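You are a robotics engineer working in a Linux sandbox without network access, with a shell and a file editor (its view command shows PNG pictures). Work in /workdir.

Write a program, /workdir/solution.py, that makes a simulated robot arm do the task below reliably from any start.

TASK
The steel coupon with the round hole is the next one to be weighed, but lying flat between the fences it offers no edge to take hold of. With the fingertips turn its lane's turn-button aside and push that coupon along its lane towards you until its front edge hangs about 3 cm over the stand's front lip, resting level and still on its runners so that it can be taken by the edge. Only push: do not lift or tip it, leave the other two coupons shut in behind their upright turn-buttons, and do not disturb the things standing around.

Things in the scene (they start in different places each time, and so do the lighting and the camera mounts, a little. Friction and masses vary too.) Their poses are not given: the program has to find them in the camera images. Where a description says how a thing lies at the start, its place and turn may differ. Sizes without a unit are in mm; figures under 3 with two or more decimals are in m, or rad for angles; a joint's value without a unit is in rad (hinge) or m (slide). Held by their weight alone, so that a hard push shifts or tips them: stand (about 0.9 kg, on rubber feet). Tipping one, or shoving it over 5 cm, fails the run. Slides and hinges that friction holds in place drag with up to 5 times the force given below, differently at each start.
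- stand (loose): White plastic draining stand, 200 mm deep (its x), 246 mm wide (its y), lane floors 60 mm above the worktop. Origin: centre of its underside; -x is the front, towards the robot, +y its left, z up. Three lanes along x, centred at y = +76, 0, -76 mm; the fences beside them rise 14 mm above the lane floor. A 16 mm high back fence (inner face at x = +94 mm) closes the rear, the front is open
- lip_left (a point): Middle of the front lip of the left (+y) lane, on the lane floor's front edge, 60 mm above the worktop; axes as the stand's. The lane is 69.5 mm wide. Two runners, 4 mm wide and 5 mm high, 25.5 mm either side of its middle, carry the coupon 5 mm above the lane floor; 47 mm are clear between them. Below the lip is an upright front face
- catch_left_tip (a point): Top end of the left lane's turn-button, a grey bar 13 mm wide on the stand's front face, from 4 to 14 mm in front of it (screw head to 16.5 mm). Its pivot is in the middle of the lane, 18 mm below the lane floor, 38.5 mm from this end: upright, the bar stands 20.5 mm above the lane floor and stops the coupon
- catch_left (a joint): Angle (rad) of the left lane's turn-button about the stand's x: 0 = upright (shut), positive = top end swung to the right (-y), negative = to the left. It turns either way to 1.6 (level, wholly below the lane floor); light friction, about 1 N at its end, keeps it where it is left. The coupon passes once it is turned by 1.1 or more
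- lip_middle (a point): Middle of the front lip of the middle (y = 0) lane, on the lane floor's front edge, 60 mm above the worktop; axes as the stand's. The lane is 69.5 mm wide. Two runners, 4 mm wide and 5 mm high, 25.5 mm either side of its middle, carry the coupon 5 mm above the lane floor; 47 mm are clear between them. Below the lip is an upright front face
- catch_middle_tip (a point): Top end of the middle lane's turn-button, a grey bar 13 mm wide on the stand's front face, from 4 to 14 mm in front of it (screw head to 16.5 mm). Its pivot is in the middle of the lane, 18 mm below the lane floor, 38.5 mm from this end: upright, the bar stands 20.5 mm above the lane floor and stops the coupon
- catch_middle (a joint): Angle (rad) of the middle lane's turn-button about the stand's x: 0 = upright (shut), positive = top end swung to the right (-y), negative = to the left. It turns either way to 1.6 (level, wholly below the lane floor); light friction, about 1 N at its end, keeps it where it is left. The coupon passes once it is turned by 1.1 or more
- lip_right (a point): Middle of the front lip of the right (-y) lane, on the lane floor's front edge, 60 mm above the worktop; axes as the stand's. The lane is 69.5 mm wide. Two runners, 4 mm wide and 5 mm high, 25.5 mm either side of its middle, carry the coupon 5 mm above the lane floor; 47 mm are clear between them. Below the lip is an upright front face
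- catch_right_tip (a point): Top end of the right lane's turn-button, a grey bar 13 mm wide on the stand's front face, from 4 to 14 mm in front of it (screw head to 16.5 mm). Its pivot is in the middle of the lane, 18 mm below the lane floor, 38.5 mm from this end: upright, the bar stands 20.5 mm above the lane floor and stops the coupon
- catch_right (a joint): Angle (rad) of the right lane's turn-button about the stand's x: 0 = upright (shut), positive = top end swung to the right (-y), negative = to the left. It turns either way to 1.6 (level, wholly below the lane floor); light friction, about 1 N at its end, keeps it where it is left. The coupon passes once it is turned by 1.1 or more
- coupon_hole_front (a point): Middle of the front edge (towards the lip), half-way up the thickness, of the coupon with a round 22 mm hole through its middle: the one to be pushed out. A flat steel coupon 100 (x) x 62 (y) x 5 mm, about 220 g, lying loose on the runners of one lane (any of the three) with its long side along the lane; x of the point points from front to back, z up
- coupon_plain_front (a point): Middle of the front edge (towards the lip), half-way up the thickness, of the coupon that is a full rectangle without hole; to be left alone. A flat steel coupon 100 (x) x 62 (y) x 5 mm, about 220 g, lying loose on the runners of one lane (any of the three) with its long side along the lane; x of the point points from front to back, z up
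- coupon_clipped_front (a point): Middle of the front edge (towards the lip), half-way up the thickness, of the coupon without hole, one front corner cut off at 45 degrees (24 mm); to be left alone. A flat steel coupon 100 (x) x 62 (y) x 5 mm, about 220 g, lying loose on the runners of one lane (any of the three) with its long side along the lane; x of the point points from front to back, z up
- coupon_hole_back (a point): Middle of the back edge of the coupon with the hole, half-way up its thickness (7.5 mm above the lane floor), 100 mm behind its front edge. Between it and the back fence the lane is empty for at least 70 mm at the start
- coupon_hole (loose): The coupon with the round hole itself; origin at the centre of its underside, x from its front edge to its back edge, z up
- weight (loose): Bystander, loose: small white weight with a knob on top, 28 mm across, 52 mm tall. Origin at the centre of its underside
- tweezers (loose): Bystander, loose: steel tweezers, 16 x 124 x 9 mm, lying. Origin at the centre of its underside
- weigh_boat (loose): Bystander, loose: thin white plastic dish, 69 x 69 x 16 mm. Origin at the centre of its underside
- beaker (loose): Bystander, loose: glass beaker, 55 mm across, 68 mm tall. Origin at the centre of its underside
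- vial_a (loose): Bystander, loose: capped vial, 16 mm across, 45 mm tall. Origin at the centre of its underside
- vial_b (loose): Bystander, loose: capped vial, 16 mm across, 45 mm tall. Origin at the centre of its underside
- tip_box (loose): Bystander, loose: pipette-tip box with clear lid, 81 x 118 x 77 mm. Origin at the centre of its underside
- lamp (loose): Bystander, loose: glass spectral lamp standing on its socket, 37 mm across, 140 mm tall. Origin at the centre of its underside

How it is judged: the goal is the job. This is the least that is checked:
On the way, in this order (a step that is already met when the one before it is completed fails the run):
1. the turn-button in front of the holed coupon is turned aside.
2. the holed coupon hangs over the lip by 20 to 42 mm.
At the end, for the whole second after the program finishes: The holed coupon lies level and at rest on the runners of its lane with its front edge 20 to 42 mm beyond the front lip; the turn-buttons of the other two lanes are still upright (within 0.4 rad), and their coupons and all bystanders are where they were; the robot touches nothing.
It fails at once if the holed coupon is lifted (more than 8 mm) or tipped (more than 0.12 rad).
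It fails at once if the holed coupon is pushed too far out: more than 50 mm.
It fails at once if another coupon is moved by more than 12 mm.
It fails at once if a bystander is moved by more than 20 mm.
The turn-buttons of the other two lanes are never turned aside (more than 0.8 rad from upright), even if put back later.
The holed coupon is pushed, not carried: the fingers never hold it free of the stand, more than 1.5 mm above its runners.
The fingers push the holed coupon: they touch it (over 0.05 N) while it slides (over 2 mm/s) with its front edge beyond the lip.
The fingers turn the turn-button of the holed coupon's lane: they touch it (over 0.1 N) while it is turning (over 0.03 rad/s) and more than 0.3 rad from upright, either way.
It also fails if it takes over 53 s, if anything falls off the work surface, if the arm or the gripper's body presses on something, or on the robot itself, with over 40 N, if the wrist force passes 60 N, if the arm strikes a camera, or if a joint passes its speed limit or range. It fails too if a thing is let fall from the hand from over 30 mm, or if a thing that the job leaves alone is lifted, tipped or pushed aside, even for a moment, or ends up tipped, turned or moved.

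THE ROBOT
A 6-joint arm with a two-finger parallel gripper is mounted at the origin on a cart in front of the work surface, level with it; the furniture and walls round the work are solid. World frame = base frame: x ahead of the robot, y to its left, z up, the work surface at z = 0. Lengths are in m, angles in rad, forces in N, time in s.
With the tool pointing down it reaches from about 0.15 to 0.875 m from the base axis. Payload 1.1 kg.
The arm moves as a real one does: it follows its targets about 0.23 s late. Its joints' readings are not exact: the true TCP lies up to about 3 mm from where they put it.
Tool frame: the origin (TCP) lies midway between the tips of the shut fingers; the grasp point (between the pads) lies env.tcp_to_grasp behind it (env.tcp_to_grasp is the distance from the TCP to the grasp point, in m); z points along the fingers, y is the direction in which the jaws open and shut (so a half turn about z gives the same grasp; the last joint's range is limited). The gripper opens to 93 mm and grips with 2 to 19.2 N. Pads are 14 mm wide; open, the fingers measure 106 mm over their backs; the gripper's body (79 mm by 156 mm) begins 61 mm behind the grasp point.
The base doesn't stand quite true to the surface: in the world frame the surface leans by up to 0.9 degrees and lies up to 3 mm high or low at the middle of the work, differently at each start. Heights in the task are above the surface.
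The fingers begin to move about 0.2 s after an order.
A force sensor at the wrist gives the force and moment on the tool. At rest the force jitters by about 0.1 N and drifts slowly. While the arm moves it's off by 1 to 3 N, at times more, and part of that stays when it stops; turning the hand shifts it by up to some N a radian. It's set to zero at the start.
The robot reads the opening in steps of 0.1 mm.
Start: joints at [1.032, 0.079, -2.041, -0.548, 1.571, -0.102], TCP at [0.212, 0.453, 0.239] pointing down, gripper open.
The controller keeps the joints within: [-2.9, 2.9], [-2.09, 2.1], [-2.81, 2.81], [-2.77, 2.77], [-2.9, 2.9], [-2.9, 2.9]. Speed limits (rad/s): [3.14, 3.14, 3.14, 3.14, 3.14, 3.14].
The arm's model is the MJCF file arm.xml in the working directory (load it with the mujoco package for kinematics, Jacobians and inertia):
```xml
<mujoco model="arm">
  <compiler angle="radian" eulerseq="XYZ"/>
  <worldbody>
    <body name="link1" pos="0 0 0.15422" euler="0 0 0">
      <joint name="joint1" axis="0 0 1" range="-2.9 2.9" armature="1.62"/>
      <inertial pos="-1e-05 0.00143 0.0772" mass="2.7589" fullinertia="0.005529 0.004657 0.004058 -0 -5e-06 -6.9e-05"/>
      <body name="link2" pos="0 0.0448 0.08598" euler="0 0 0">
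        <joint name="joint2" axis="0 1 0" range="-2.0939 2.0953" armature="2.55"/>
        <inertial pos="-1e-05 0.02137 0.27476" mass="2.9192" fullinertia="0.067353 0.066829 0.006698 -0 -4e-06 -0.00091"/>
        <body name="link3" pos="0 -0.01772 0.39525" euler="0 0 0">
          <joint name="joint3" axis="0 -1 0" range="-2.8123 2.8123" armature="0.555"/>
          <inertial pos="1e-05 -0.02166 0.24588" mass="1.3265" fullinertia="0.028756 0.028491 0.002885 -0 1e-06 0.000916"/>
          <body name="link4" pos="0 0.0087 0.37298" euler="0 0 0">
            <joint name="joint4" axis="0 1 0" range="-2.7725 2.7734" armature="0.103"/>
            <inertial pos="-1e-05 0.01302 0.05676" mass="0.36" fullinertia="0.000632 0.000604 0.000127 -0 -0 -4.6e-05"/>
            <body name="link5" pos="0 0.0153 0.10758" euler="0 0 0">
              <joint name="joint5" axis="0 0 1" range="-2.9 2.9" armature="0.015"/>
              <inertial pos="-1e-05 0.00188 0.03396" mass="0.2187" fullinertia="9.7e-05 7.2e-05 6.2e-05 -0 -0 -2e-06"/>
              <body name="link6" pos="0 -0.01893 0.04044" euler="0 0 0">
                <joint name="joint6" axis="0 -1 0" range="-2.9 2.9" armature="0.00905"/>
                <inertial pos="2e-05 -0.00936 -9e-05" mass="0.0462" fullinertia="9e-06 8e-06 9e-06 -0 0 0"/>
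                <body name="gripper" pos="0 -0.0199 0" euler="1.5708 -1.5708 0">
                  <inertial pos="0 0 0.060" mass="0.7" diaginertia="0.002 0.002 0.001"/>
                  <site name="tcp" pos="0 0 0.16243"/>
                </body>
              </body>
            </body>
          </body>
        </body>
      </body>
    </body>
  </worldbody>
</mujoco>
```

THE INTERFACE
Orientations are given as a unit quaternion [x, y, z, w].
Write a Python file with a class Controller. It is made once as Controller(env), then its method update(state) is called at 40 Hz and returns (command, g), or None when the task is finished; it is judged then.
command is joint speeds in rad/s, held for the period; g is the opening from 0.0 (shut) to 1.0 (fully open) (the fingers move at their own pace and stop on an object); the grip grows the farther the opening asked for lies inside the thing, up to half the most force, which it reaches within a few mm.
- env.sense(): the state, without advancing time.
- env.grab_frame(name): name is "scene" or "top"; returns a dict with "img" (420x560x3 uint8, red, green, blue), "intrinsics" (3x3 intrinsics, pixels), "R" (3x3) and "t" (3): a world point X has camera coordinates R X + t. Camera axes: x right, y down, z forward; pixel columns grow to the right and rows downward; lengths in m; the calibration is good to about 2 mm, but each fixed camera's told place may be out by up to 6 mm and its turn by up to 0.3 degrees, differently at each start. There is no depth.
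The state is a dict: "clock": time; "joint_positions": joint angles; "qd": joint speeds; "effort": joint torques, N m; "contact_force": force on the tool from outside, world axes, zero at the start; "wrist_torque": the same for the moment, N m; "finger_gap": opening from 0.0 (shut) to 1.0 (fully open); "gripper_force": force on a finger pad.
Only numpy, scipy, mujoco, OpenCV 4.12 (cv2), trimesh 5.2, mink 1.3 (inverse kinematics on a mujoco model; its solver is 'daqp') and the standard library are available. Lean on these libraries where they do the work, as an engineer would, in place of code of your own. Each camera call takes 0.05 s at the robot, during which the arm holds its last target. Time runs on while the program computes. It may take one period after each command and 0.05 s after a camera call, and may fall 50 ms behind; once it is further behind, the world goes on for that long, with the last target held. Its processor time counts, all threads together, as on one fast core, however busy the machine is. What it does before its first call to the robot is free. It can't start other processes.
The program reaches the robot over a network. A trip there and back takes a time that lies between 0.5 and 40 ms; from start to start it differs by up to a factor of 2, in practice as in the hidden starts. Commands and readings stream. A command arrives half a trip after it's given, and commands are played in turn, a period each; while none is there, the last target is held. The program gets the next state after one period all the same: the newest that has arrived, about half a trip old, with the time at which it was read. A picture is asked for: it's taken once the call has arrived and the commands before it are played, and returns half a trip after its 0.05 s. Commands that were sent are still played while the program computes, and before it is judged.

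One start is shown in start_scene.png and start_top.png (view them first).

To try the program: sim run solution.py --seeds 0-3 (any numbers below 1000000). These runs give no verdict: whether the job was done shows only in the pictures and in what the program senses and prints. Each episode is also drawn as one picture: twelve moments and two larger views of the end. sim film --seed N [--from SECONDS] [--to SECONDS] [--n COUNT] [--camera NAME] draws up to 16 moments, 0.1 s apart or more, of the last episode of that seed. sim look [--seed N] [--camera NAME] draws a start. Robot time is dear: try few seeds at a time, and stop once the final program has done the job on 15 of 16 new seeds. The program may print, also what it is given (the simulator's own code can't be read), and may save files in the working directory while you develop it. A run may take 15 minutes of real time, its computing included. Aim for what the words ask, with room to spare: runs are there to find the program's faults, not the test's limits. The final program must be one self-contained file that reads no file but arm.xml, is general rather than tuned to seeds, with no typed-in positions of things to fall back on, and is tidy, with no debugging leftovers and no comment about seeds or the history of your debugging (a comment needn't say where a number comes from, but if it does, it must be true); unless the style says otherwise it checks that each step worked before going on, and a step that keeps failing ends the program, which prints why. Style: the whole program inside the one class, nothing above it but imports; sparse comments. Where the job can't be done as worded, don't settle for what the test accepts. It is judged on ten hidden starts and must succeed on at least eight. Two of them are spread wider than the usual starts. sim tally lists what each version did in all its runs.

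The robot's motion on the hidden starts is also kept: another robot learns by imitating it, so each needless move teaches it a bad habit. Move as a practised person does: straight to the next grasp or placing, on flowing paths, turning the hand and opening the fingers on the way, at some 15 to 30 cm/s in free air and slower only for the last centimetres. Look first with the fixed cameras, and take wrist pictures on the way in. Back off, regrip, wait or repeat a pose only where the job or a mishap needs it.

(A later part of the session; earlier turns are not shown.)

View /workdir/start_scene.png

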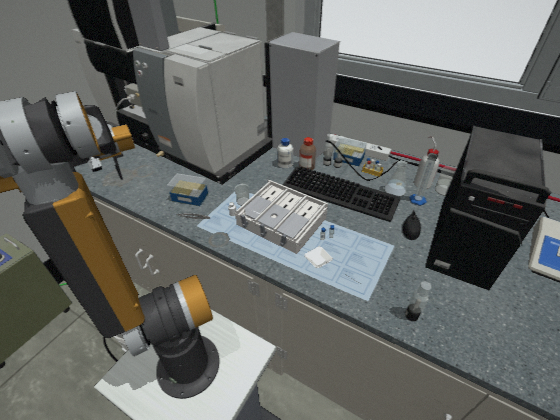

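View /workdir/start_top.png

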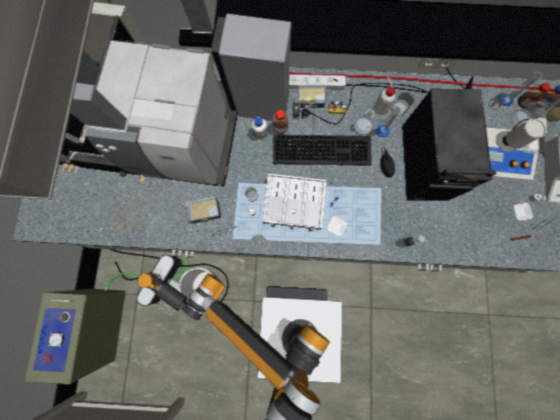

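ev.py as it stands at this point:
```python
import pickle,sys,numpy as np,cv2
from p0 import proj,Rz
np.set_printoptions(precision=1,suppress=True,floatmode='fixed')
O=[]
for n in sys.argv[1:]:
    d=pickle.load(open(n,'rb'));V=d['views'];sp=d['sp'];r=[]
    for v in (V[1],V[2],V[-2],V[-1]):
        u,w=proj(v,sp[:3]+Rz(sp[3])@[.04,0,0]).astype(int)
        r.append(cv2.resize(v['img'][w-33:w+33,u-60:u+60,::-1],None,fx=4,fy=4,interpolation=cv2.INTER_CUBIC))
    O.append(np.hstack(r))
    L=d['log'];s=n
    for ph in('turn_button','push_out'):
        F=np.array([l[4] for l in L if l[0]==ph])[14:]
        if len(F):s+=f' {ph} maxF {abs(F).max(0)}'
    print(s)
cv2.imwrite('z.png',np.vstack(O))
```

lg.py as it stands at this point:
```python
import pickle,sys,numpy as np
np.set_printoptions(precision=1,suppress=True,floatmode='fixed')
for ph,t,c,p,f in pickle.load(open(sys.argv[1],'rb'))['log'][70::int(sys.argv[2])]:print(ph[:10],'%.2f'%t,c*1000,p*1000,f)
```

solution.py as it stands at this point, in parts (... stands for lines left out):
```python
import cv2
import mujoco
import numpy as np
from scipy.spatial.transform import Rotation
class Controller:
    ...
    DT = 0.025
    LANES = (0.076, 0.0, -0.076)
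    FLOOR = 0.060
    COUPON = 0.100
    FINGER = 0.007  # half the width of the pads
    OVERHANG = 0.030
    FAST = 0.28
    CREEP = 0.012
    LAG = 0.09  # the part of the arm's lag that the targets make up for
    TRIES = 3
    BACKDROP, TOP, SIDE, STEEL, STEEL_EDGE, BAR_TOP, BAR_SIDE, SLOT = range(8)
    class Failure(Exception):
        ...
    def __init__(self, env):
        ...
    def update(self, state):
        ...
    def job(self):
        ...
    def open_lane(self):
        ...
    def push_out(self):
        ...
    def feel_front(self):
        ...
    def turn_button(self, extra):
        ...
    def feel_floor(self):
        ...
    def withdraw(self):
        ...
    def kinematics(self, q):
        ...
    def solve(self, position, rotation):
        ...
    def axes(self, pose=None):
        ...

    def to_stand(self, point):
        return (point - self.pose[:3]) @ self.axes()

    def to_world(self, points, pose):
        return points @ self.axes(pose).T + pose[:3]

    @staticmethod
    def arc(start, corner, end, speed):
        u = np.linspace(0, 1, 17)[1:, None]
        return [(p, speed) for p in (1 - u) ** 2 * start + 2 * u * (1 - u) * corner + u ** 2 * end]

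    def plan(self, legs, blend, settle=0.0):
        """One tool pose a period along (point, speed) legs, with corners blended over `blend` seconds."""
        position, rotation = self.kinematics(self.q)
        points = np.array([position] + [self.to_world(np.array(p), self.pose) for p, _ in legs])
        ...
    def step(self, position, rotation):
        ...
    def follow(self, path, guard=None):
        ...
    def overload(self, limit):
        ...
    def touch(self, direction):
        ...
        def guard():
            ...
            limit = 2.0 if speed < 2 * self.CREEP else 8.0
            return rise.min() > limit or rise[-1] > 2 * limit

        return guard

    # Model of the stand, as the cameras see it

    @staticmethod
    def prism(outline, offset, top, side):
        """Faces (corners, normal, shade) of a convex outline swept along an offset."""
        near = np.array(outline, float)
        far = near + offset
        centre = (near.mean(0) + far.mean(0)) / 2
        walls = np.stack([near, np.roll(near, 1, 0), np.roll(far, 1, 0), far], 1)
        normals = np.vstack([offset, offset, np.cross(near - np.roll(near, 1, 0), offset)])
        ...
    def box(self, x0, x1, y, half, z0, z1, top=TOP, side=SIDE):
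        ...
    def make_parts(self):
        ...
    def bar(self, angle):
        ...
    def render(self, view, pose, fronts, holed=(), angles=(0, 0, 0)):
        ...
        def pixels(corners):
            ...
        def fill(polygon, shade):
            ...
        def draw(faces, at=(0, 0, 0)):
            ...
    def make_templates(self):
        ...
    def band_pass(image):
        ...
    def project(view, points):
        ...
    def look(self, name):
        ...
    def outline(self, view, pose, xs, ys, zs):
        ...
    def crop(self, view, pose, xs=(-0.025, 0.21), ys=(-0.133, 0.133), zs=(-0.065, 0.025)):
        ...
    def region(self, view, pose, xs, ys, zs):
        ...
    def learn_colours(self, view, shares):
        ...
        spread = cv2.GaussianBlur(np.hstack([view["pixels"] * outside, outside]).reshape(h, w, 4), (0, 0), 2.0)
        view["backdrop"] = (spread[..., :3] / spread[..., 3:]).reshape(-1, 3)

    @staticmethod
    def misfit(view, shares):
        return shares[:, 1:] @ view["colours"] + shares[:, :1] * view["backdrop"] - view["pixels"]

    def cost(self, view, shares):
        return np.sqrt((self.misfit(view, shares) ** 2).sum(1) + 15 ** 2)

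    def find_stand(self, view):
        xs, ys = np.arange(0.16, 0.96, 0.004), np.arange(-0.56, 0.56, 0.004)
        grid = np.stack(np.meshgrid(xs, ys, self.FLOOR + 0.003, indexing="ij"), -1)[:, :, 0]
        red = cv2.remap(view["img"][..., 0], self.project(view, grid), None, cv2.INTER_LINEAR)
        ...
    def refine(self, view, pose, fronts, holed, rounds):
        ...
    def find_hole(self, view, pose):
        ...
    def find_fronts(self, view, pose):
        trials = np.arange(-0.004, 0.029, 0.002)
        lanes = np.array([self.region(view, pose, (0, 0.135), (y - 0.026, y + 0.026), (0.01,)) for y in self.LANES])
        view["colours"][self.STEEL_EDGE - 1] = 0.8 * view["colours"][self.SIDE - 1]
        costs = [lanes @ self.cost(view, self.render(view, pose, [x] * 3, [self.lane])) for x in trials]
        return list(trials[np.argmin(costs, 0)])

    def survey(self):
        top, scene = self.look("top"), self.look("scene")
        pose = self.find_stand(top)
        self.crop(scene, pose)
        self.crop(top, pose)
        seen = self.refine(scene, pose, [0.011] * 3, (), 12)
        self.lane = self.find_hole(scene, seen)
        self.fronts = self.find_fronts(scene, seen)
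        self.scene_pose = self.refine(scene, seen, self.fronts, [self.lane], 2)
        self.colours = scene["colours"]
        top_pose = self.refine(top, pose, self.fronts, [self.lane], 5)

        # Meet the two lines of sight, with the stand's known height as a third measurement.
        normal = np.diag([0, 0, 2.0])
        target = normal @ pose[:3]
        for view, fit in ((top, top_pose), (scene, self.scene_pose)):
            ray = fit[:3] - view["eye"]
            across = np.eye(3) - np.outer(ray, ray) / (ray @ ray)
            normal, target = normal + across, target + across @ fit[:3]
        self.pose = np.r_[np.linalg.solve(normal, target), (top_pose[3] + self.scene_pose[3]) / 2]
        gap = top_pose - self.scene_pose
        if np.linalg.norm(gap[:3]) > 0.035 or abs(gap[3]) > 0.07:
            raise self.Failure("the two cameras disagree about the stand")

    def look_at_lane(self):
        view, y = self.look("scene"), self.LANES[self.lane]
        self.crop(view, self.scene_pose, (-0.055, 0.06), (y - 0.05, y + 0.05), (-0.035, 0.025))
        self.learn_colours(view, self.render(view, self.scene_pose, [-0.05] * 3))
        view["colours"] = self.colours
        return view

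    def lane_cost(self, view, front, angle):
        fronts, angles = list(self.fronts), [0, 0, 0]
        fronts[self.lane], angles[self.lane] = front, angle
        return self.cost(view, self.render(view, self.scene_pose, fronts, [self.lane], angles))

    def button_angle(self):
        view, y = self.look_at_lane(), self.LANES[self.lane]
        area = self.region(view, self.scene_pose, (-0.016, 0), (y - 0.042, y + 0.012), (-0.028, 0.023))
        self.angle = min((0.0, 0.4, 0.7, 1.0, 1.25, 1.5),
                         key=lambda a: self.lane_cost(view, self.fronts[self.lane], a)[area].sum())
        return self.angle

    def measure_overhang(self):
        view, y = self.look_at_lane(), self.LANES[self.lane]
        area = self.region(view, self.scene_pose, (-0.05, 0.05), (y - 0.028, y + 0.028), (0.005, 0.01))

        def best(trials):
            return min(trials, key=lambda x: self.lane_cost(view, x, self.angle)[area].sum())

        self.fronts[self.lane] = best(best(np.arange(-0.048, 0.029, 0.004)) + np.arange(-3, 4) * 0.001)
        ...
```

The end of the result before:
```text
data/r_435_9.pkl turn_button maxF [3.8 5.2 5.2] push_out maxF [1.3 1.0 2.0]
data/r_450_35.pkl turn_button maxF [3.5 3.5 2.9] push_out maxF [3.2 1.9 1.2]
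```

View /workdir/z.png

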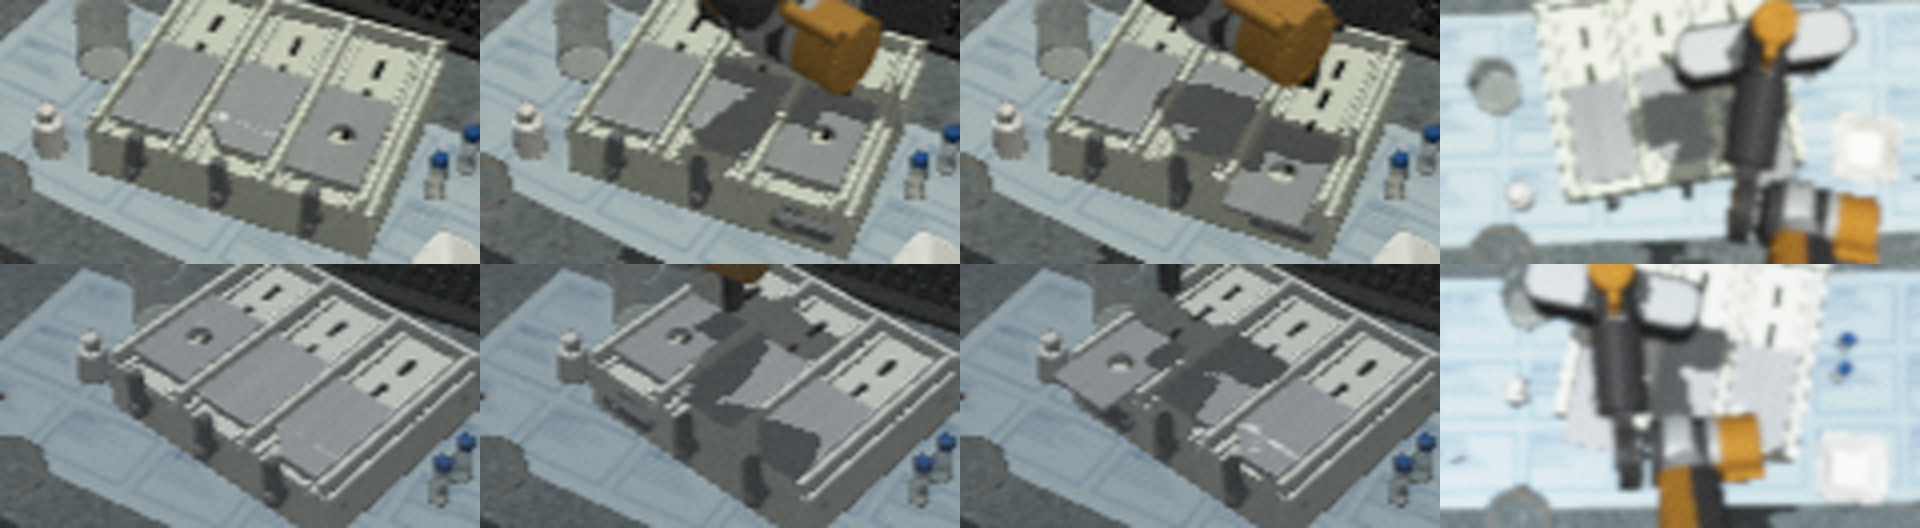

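```bash
cd /workdir; python - <<'E'
s=open('solution.py').read()
a=s.index('    def look_at_lane');b=s.index('    def button_angle')
s=s[:a]+'''    def look_at_lane(self):
        """A new picture of the lane's mouth, with the colours and backdrop of the first one."""
        view, y = self.look("scene"), self.LANES[self.lane]
        self.crop(view, self.scene_pose, (-0.055, 0.06), (y - 0.05, y + 0.05), (-0.035, 0.025))
        u, v, w, h = view["window"]
        view["backdrop"] = self.scene["img"][v:v + h, u:u + w].reshape(-1, 3)
        view["colours"] = self.scene["colours"]
        return view

    def lane_cost(self, view, front, angle):
        """Misfit of each pixel, which may be lit or in the arm's shadow."""
        fronts, angles = list(self.fronts), [0, 0, 0]
        fronts[self.lane], angles[self.lane] = front, angle
        shares = self.render(view, self.scene_pose, fronts, [self.lane], angles)
        loss = np.zeros(8)
        loss[[self.BACKDROP, self.TOP, self.STEEL, self.BAR_TOP, self.SLOT]] = (
            1 - view["colours"][self.SIDE - 1].sum() / view["colours"][self.TOP - 1].sum())
        lit = self.misfit(view, shares)
        shaded = self.misfit(view, shares * (1 - loss))
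        return np.minimum(self.cost(lit), self.cost(shaded) + 2)

'''+s[b:]
s=s.replace('''    def cost(self, view, shares):
        return np.sqrt((self.misfit(view, shares) ** 2).sum(1) + 15 ** 2)''','''    @staticmethod
    def cost(misfit):
        return np.sqrt((misfit ** 2).sum(1) + 15 ** 2)''')
s=s.replace('''[lanes @ self.cost(view, self.render(view, pose, [x] * 3, [self.lane])) for x in trials]''','''[lanes @ self.cost(self.misfit(view, self.render(view, pose, [x] * 3, [self.lane]))) for x in trials]''')
s=s.replace('self.colours = scene["colours"]','self.scene = scene')
open('solution.py','w').write(s)
E
cat > cc.py <<'E'
import pickle,sys,numpy as np
from solution import Controller
np.set_printoptions(precision=1,suppress=True,linewidth=200,floatmode='fixed')
class Env:
    def sense(s):return d['state']
    def grab_frame(s,n):return {k:s.v[k] for k in('img','R','t','intrinsics')}
for n in sys.argv[1:]:
    d=pickle.load(open(n,'rb'));V=d['views'];e=Env();c=Controller(e);c.scene=V[1];c.scene_pose=d['sp'];c.lane=d['lane'];c.fronts=d['f0'];y=c.LANES[c.lane];print(n)
    for k in(1,2):
        e.v=V[k];v=c.look_at_lane();area=c.region(v,c.scene_pose,(-0.016, 0), (y - 0.042, y + 0.012), (-0.028, 0.023))
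        print('  ang',np.array([c.lane_cost(v,c.fronts[c.lane],a)[area].mean() for a in(0,.4,.7,1,1.25,1.5)]),end='')
    e.v=V[-2];v=c.look_at_lane();area=c.region(v,c.scene_pose,(-0.05, 0.05), (y - 0.028, y + 0.028), (0.005, 0.01))
    print('\n  over',np.array([c.lane_cost(v,x,1.5)[area].mean() for x in np.arange(-.046,.02,.004)]))
E
cat solution.py tail.txt > dbg.py; sim run dbg.py --seeds 2-7 | grep -v drawn; python cc.py data/r_*;python ev.py $(ls -t data/r_*|head -6)
```

View /workdir/z.png

```text
seed 2: ran (17.47 s, 0.29 s of it while the program computed)
  peaks (forces smoothed over 0.04 s; joint_speed as a share of its limit): {'wrist_N': 12.52, 'joint_speed': 0.22}
  printed:
    pose [ 0.465  0.059  0.059 -0.128] lane 0 [0.01  0.016 0.   ]
    feel_front 3.72 [ -7.  107.1  -4.9]
    turn_button 4.67 [-10.6  74.5   7.9]
    feel_floor 6.87 [128.8  76.2   1.9]
    angle 0.7
    feel_front 9.69 [ -7.8 107.1  -4.9]
    feel_floor 13.79 [128.9  76.1   0. ]
    angle 1.25
    Done: the coupon hangs 30 mm over the lip
    data/r_465_59.pkl
seed 3: ran (11.94 s, 0.26 s of it while the program computed)
  peaks (forces smoothed over 0.04 s; joint_speed as a share of its limit): {'wrist_N': 12.1, 'joint_speed': 0.22}
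  printed:
    pose [ 0.495 -0.129  0.06   0.065] lane 0 [0.004 0.    0.01 ]
    feel_front 4.38 [ -5.3 107.   -4.9]
    feel_floor 8.38 [122.6  75.9  -0.5]
    angle 1.5
    Done: the coupon hangs 30 mm over the lip
    data/r_495_-129.pkl
seed 4: ran (11.69 s, 0.18 s of it while the program computed)
  peaks (forces smoothed over 0.04 s; joint_speed as a share of its limit): {'wrist_N': 12.28, 'joint_speed': 0.2}
  printed:
    pose [ 0.478  0.061  0.06  -0.065] lane 0 [0.02  0.018 0.004]
    feel_front 4.03 [ -1.8 107.1  -4.7]
    feel_floor 7.86 [138.6  76.1   2.9]
    angle 1.5
    Done: the coupon hangs 30 mm over the lip
    data/r_478_61.pkl
seed 5: ran (12.2 s, 0.19 s of it while the program computed)
  peaks (forces smoothed over 0.04 s; joint_speed as a share of its limit): {'wrist_N': 12.21, 'joint_speed': 0.23}
  printed:
    pose [0.446 0.048 0.06  0.024] lane 2 [0.012 0.014 0.018]
    feel_front 4.27 [ -3.7 -45.1  -4.7]
    feel_floor 8.39 [137.1 -76.2  -0.9]
    angle 1.5
    Done: the coupon hangs 32 mm over the lip
    data/r_446_48.pkl
seed 6: ran (16.52 s, 0.28 s of it while the program computed)
  peaks (forces smoothed over 0.04 s; joint_speed as a share of its limit): {'wrist_N': 12.05, 'joint_speed': 0.22}
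  printed:
    pose [ 0.479 -0.049  0.061 -0.048] lane 1 [0.02  0.014 0.002]
    feel_front 4.13 [-8.1 31.  -4.9]
    feel_floor 8.03 [ 1.328e+02 -1.000e-01  1.500e+00]
    angle 1.5
    feel_floor 12.59 [ 1.429e+02 -1.000e-01 -2.000e-01]
    Done: the coupon hangs 39 mm over the lip
    data/r_479_-49.pkl
seed 7: ran (11.25 s, 0.24 s of it while the program computed)
  peaks (forces smoothed over 0.04 s; joint_speed as a share of its limit): {'wrist_N': 11.83, 'joint_speed': 0.19}
  printed:
    pose [ 0.483  0.063  0.059 -0.141] lane 0 [0.02  0.004 0.012]
    feel_front 3.69 [ -6.4 107.3  -4.5]
    feel_floor 7.39 [139.   76.2   4.6]
    angle 1.5
    Done: the coupon hangs 28 mm over the lip
    data/r_483_63.pkl
6 run
data/r_435_9.pkl
  ang [21.6 26.5 27.6 29.3 29.6 29.3]  ang [35.7 33.5 30.0 28.8 25.8 23.7]
  over [30.9 28.9 26.5 24.7 23.1 24.4 28.6 31.0 33.3 35.6 37.9 38.2 36.9 38.0 39.7 41.2 42.3]
data/r_446_48.pkl
  ang [32.3 35.0 36.8 40.1 40.8 40.8]  ang [50.4 51.9 51.0 46.9 42.7 42.4]
  over [40.4 37.8 34.8 33.4 32.8 34.2 35.9 38.4 41.4 45.6 49.3 50.8 47.8 48.8 50.6 53.0 54.0]
data/r_450_35.pkl
  ang [25.8 28.9 28.2 30.0 30.3 30.4]  ang [36.0 31.9 28.6 29.4 27.8 25.8]
  over [31.4 29.2 27.0 24.4 21.8 24.5 28.2 30.3 33.5 35.3 37.2 38.9 36.2 37.1 38.2 39.1 40.2]
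data/r_465_59.pkl
  ang [30.4 33.0 34.2 37.6 38.5 39.4]  ang [43.0 33.6 30.2 34.8 36.8 37.8]
  over [33.8 31.2 28.7 26.7 24.0 28.5 32.3 34.7 38.2 42.9 46.0 47.5 44.2 43.9 45.4 46.4 47.2]
data/r_478_61.pkl
  ang [27.1 30.7 30.8 33.7 34.6 35.1]  ang [49.0 42.5 36.4 36.2 31.7 27.6]
  over [35.9 33.2 30.7 29.9 27.9 29.9 33.0 35.3 37.7 39.5 41.4 43.1 42.5 42.4 42.6 43.1 43.3]
data/r_479_-49.pkl
  ang [25.2 28.6 30.7 33.3 34.1 34.0]  ang [34.9 34.6 36.2 36.9 33.4 29.9]
  over [42.0 41.0 41.2 40.7 41.9 44.6 44.7 44.3 44.2 45.4 46.0 45.7 44.9 44.0 43.5 43.8 43.0]
data/r_483_63.pkl
  ang [25.7 32.0 32.4 33.7 33.9 35.0]  ang [49.5 41.1 36.4 34.1 30.1 27.6]
  over [45.9 43.7 42.2 39.3 37.0 36.9 40.7 42.0 42.8 43.8 44.5 43.8 43.0 42.5 42.0 41.5 41.7]
data/r_495_-129.pkl
  ang [25.2 29.2 28.5 29.8 30.1 30.7]  ang [32.0 30.5 29.9 27.0 24.0 22.7]
  over [26.1 24.9 24.2 23.5 23.1 24.2 26.0 28.4 30.5 31.3 32.8 33.5 32.9 34.2 35.3 36.6 37.4]
data/r_479_-49.pkl turn_button maxF [2.9 7.9 5.1] push_out maxF [ 7.3  1.9 10.4]
data/r_483_63.pkl turn_button maxF [2.6 2.5 1.6] push_out maxF [2.3 1.4 2.0]
data/r_465_59.pkl turn_button maxF [8.5 7.1 9.4] push_out maxF [1.5 1.0 1.2]
data/r_446_48.pkl turn_button maxF [1.6 2.9 1.4] push_out maxF [2.9 1.0 1.5]
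data/r_478_61.pkl turn_button maxF [2.4 8.5 4.6] push_out maxF [1.8 1.9 1.2]
data/r_495_-129.pkl turn_button maxF [2.6 6.2 4.7] push_out maxF [2.1 1.6 2.2]
```

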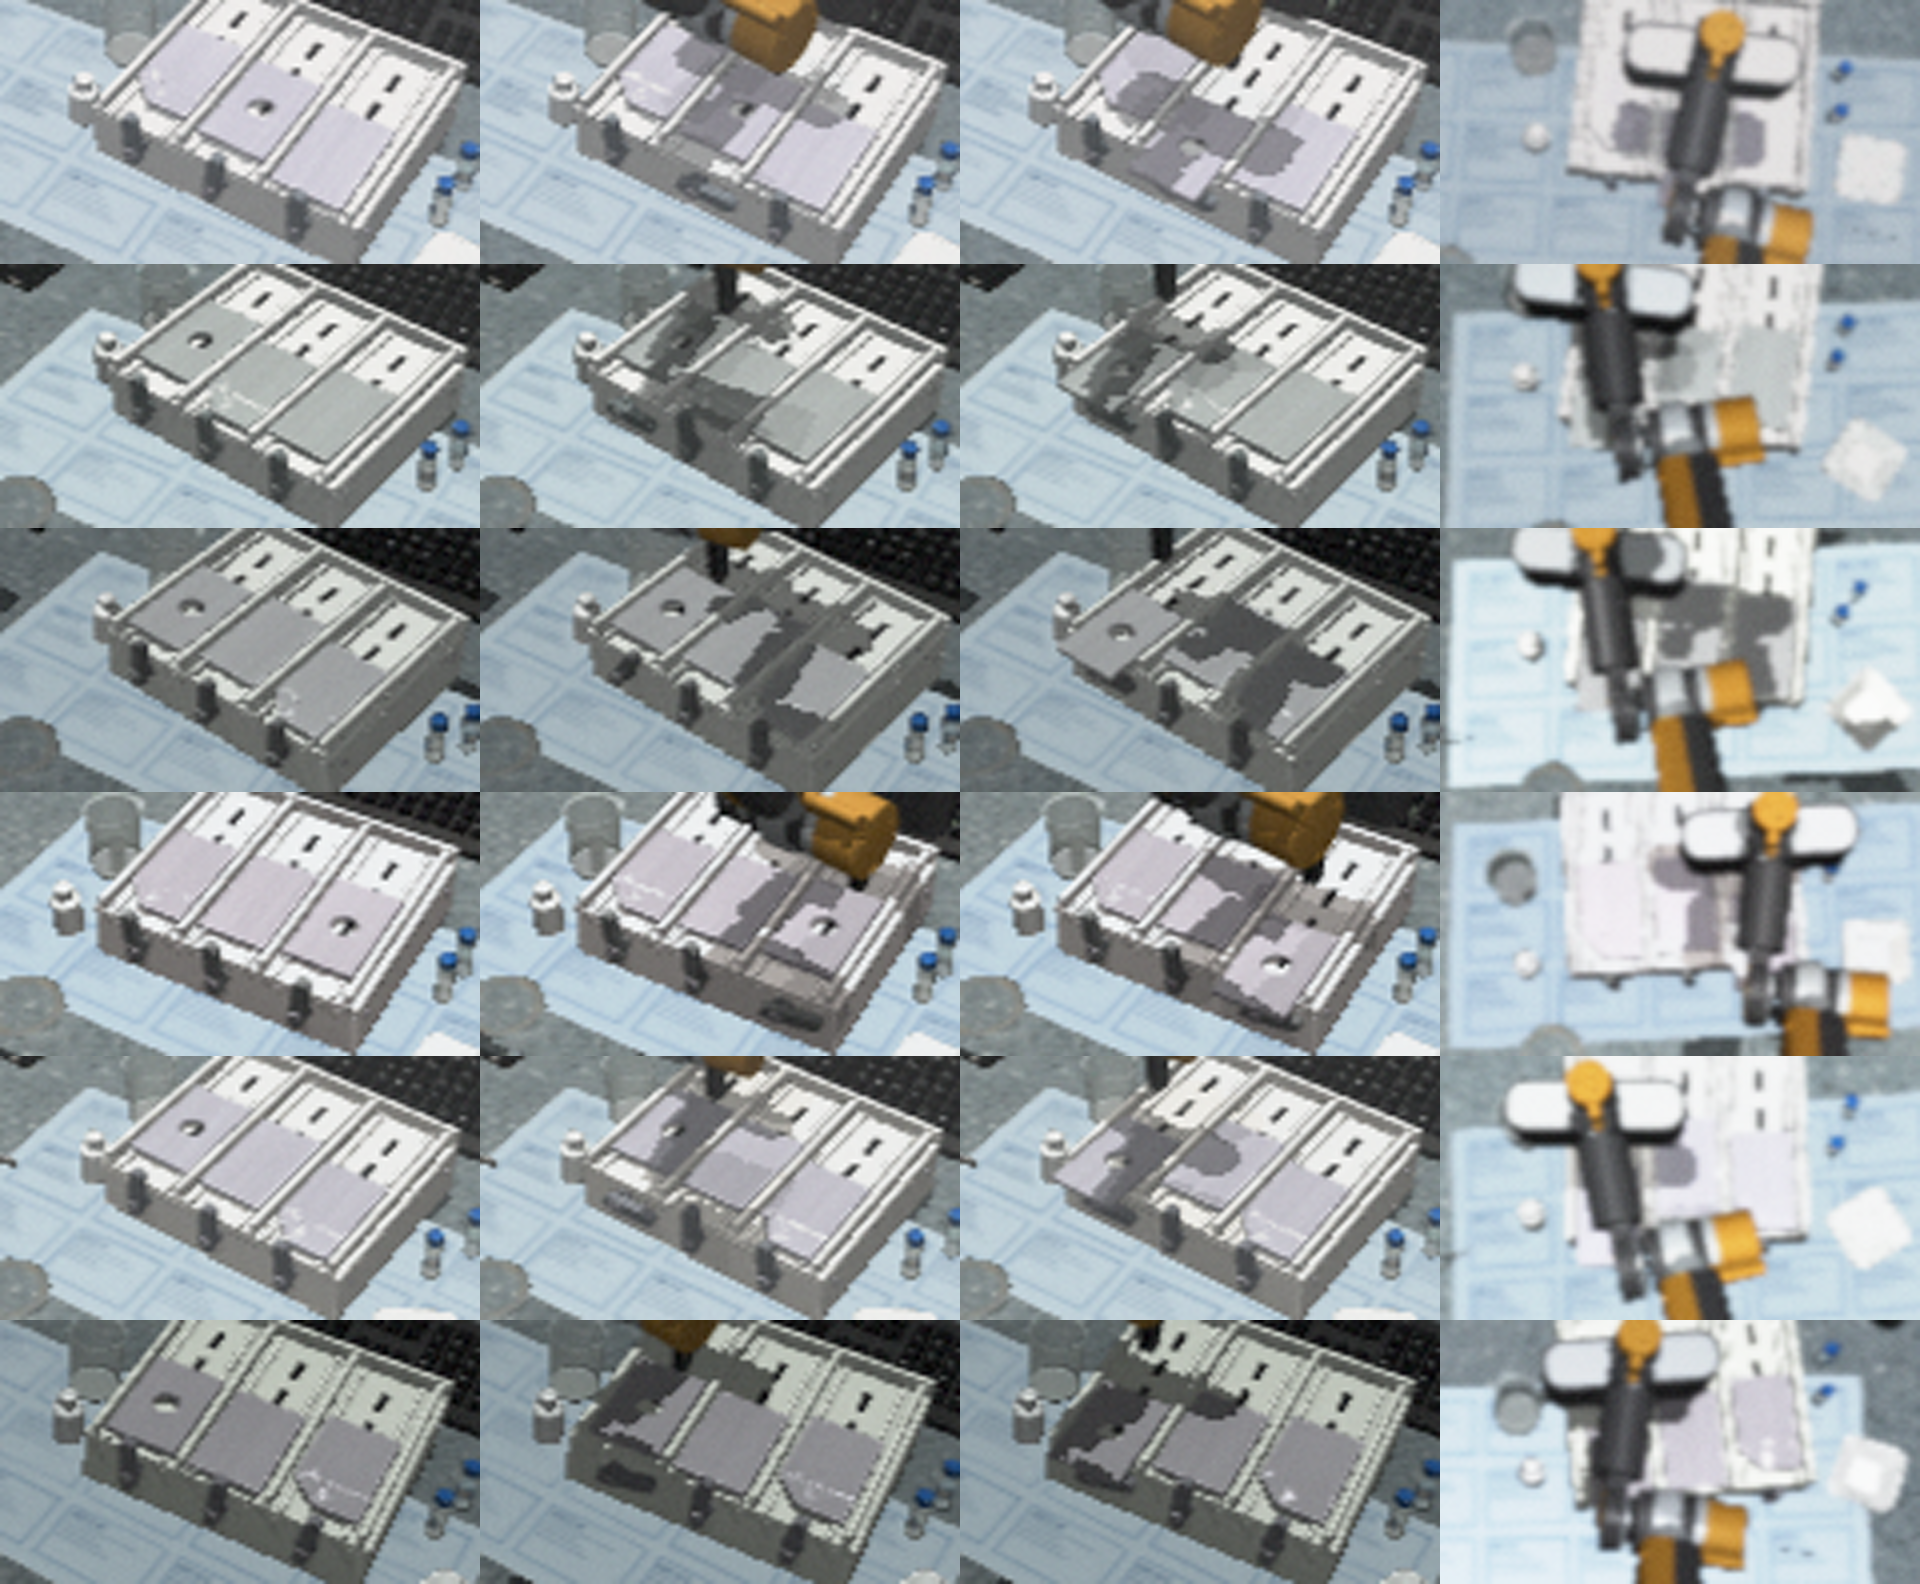

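```bash
cd /workdir; python lg.py data/r_465_59.pkl 2 | grep turn_ ; echo; python lg.py data/r_478_61.pkl 2 | grep turn_; sim tally
```

```text
turn_butto 3.74 [-9.3 30.8 -4.6] [-6.9 31.2 -5.0] [-7.4 -1.7  6.8]
turn_butto 3.79 [-10.3  29.1  -3.6] [-6.9 31.2 -5.0] [-7.7 -1.4  7.2]
turn_butto 3.84 [-11.4  26.2  -1.7] [-7.0 31.2 -5.0] [-6.6 -0.8  6.9]
turn_butto 3.89 [-11.7  22.8   0.9] [-7.2 31.0 -5.1] [-0.5  0.3  0.3]
turn_butto 3.94 [-11.3  19.6   3.5] [-7.8 30.2 -4.8] [0.4 0.4 0.2]
turn_butto 3.99 [-11.1  16.7   5.9] [-8.8 28.8 -3.9] [ 0.1  0.5 -0.4]
turn_butto 4.04 [-11.0  13.9   8.0] [-9.5 26.7 -2.3] [ 1.3 -0.5 -0.8]
turn_butto 4.09 [-11.0  11.1   9.4] [-9.9 24.3 -0.3] [ 0.5 -0.7 -0.5]
turn_butto 4.14 [-11.0   8.1   9.4] [-10.1  21.7   2.0] [-1.0 -0.4 -0.0]
turn_butto 4.19 [-11.0   5.0   8.6] [-10.1  19.0   4.2] [-0.8  0.2  0.6]
turn_butto 4.24 [-11.0   1.9   8.0] [-10.1  16.3   6.2] [-0.2 -0.4  0.1]
turn_butto 4.29 [-11.0  -1.1   8.0] [-10.1  13.4   7.5] [ 0.2  0.3 -0.1]
turn_butto 4.34 [-11.0  -4.0   7.5] [-10.2  10.5   8.0] [ 0.4 -0.1  0.2]
turn_butto 4.39 [-11.0  -6.9   6.6] [-10.5   7.4   8.1] [-0.9 -0.6 -0.1]
turn_butto 4.44 [-11.0  -9.7   5.5] [-10.9   5.8   8.1] [-1.1  5.7 -0.3]
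turn_butto 4.49 [-11.0 -12.5   4.5] [-10.9   3.4   8.1] [-3.5  6.9  3.5]
turn_butto 4.54 [-11.0 -14.7   3.2] [-10.8   1.1   8.1] [-5.1  6.3  6.6]
turn_butto 4.59 [-10.9 -10.3   4.4] [-10.6  -1.5   7.9] [-5.1  5.9  8.2]
turn_butto 4.64 [-10.6   0.3   8.7] [-10.5  -4.3   7.5] [-5.1  4.6  9.1]
turn_butto 9.69 [-9.8 31.2 -2.9] [-7.8 31.2 -3.0] [-6.9 -1.6  6.6]
turn_butto 9.74 [-10.5  30.2  -2.3] [-7.7 31.2 -3.1] [-8.5 -2.0  8.4]
turn_butto 9.79 [-11.7  27.8  -0.8] [-7.7 31.2 -3.1] [-8.3 -1.8  8.0]
turn_butto 9.84 [-12.5  24.5   1.5] [-7.9 31.1 -3.2] [-2.3  0.3  1.6]
turn_butto 9.89 [-12.3  21.2   4.1] [-8.2 30.7 -3.1] [-0.1 -0.2 -0.4]
turn_butto 9.94 [-11.9  18.1   6.7] [-9.1 29.5 -2.5] [-0.4 -0.9 -0.8]
turn_butto 9.99 [-11.8  15.3   8.9] [-9.9 27.8 -1.2] [-0.7  0.1  0.6]
turn_butto 10.04 [-11.8  12.5  10.8] [-10.5  25.5   0.6] [-0.5  0.3  0.5]
turn_butto 10.09 [-11.8   9.6  11.5] [-10.8  23.0   2.8] [ 0.5 -0.7  0.2]
turn_butto 10.14 [-11.8   6.6  10.9] [-10.9  20.4   5.1] [-0.2 -0.3 -0.5]
turn_butto 10.19 [-11.8   3.5  10.2] [-10.9  17.7   7.2] [-0.8 -1.1 -0.2]
turn_butto 10.24 [-11.8   0.4   9.9] [-10.9  14.9   8.8] [-0.7 -1.4  0.4]
turn_butto 10.29 [-11.8  -2.5   9.7] [-10.9  12.0   9.8] [ 0.3 -1.0 -0.3]
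turn_butto 10.34 [-11.8  -5.4   9.0] [-11.1   9.0  10.1] [-0.1 -0.2  0.2]
turn_butto 10.39 [-11.8  -8.3   7.9] [-11.4   5.9   9.9] [-0.8 -0.3  0.0]
turn_butto 10.44 [-11.8 -11.1   6.9] [-11.5   2.9   9.8] [-0.3 -0.4 -0.1]
turn_butto 10.49 [-11.8 -13.7   5.8] [-11.5  -0.0   9.5] [-0.7 -0.4 -0.2]
turn_butto 10.54 [-11.8 -15.6   4.3] [-11.5  -2.9   9.0] [-0.2  0.0 -0.4]
turn_butto 10.59 [-11.8 -17.2   2.4] [-11.5  -5.7   8.4] [-0.3 -0.4 -0.3]
turn_butto 10.64 [-11.8 -19.0   0.7] [-11.4  -7.5   8.2] [-0.3  5.5 -0.1]
turn_butto 10.69 [-11.8 -20.8  -0.8] [-11.3  -8.9   7.7] [-1.1  7.1  1.3]
turn_butto 10.74 [-11.8 -21.7  -2.1] [-11.2 -10.8   6.7] [-2.6  5.0  3.8]
turn_butto 10.79 [-11.8 -21.7  -3.2] [-11.1 -13.0   5.5] [-3.8  3.5  5.2]
turn_butto 10.84 [-11.8 -21.5  -4.2] [-11.1 -15.0   4.2] [-4.1  2.5  5.5]
turn_butto 10.89 [-11.8 -21.8  -5.4] [-11.0 -16.7   2.8] [-4.2  2.5  6.7]
turn_butto 10.94 [-11.8 -22.2  -6.6] [-11.0 -18.1   1.5] [-4.1  1.4  6.6]
turn_butto 10.99 [-11.8 -22.6  -7.8] [-10.9 -19.2   0.3] [-4.1  0.6  7.2]
turn_butto 11.04 [-11.8 -23.0  -8.9] [-10.9 -20.1  -1.0] [-4.7 -0.3  7.9]
turn_butto 11.09 [-11.8 -23.2  -9.8] [-10.9 -21.0  -2.2] [-5.3 -1.0  8.4]
turn_butto 11.14 [-11.8 -23.3  -9.9] [-10.9 -21.8  -3.4] [-5.3 -1.5  7.9]
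turn_butto 11.19 [-11.8 -23.1  -9.4] [-10.9 -22.5  -4.6] [-5.0 -2.4  8.6]
turn_butto 11.24 [-11.8 -23.0  -9.1] [-10.9 -23.0  -5.6] [-4.7 -2.8  8.1]

turn_butto 4.03 [-3.8 31.2 -4.4] [-1.8 31.1 -4.7] [-6.0  0.3  5.6]
turn_butto 4.08 [-4.5 30.1 -3.9] [-1.7 31.2 -4.8] [-7.5  0.0  7.3]
turn_butto 4.13 [-5.8 27.6 -2.7] [-1.7 31.2 -4.8] [-7.1 -0.1  7.4]
turn_butto 4.18 [-6.5 24.2 -0.4] [-1.9 31.1 -4.8] [-1.5  1.0  1.4]
turn_butto 4.23 [-6.3 20.9  2.3] [-2.3 30.6 -4.7] [ 0.8  0.9 -0.3]
turn_butto 4.28 [-5.9 17.9  4.9] [-3.2 29.5 -4.1] [ 0.6  1.0 -1.8]
turn_butto 4.33 [-5.8 15.1  7.1] [-4.0 27.7 -2.8] [ 0.4  1.2 -0.8]
turn_butto 4.38 [-5.8 12.3  9.0] [-4.5 25.3 -1.0] [-0.0  1.0 -0.5]
turn_butto 4.43 [-5.8  9.4  9.6] [-4.8 22.8  1.2] [ 0.7  0.2 -0.2]
turn_butto 4.48 [-5.8  6.3  8.9] [-4.9 20.1  3.5] [-0.0  1.2 -0.9]
turn_butto 4.53 [-5.8  3.2  8.2] [-4.8 17.4  5.6] [ 0.7  1.3 -0.6]
turn_butto 4.58 [-5.8  0.2  8.0] [-4.8 14.6  7.2] [ 0.2  2.0 -0.7]
turn_butto 4.63 [-5.8 -2.8  7.8] [-4.9 11.7  8.1] [1.1 1.2 0.2]
turn_butto 4.68 [-5.8 -5.7  7.0] [-5.1  9.5  8.4] [ 2.4  6.2 -2.5]
turn_butto 4.73 [-5.8 -8.5  5.9] [-5.3  7.2  8.5] [0.4 6.1 1.6]
turn_butto 4.78 [ -5.8 -11.4   4.9] [-5.3  4.6  8.6] [-0.9  5.9  3.8]
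turn_butto 4.83 [ -5.8 -13.9   3.8] [-5.2  1.9  8.5] [-0.6  6.9  4.4]
turn_butto 4.88 [ -5.8 -15.8   2.2] [-5.2 -1.0  8.1] [-0.7  6.7  3.5]
turn_butto 4.93 [ -5.8 -17.4   0.4] [-5.2 -3.8  7.6] [-0.1  7.3 -0.2]
turn_butto 4.98 [ -5.8 -19.2  -1.3] [-5.3 -6.6  6.9] [-1.3  6.5  0.7]
turn_butto 5.03 [ -5.8 -20.9  -2.8] [-5.3 -9.0  6.1] [-1.3  7.1  0.6]
turn_butto 5.08 [ -5.8 -21.9  -4.1] [ -5.3 -11.2   4.9] [-0.9  8.5  1.2]
turn_butto 5.13 [ -5.8 -21.9  -5.1] [ -5.3 -13.2   3.6] [-0.9  7.9  1.3]
turn_butto 5.18 [ -5.8 -21.9  -6.1] [ -5.2 -15.0   2.2] [-0.8  7.0  1.6]
turn_butto 5.23 [ -5.8 -22.3  -7.3] [ -5.0 -16.5   1.0] [-0.3  6.0  1.5]
turn_butto 5.28 [ -5.8 -22.7  -8.4] [ -5.0 -17.7  -0.3] [-1.0  6.1  3.1]
turn_butto 5.33 [ -5.8 -23.2  -9.4] [ -4.9 -18.6  -1.4] [-1.1  5.4  3.1]
turn_butto 5.38 [ -5.8 -23.4  -9.8] [ -4.9 -19.3  -2.6] [-1.9  5.7  3.2]
turn_butto 5.43 [ -5.8 -23.2  -9.6] [ -4.8 -20.1  -3.7] [-1.7  5.9  3.2]
turn_butto 5.48 [ -5.8 -23.1  -9.1] [ -4.7 -20.9  -5.0] [-0.3  5.1  3.4]
turn_butto 5.53 [ -5.8 -23.0  -9.0] [ -4.7 -21.6  -6.0] [-0.2  5.1  3.1]
version 1, cap.py: 12 runs, on seeds 0-11; peak wrist force 0 N, highest fall 0 mm, largest shift of a thing to be left alone 0 mm
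version 2, g.py: 1 runs, on seeds 4; peak wrist force 0 N, highest fall 0 mm, largest shift of a thing to be left alone 0 mm
version 3, dbg.py: 2 runs, on seeds 0-1; peak wrist force 20 N, highest fall 0 mm, largest shift of a thing to be left alone 0 mm
version 4, dbg.py: 2 runs, on seeds 0-1; peak wrist force 14 N, highest fall 0 mm, largest shift of a thing to be left alone 0 mm
version 5, dbg.py: 6 runs, on seeds 2-7; peak wrist force 12 N, highest fall 0 mm, largest shift of a thing to be left alone 4 mm
The program as it stands hasn't run.
```

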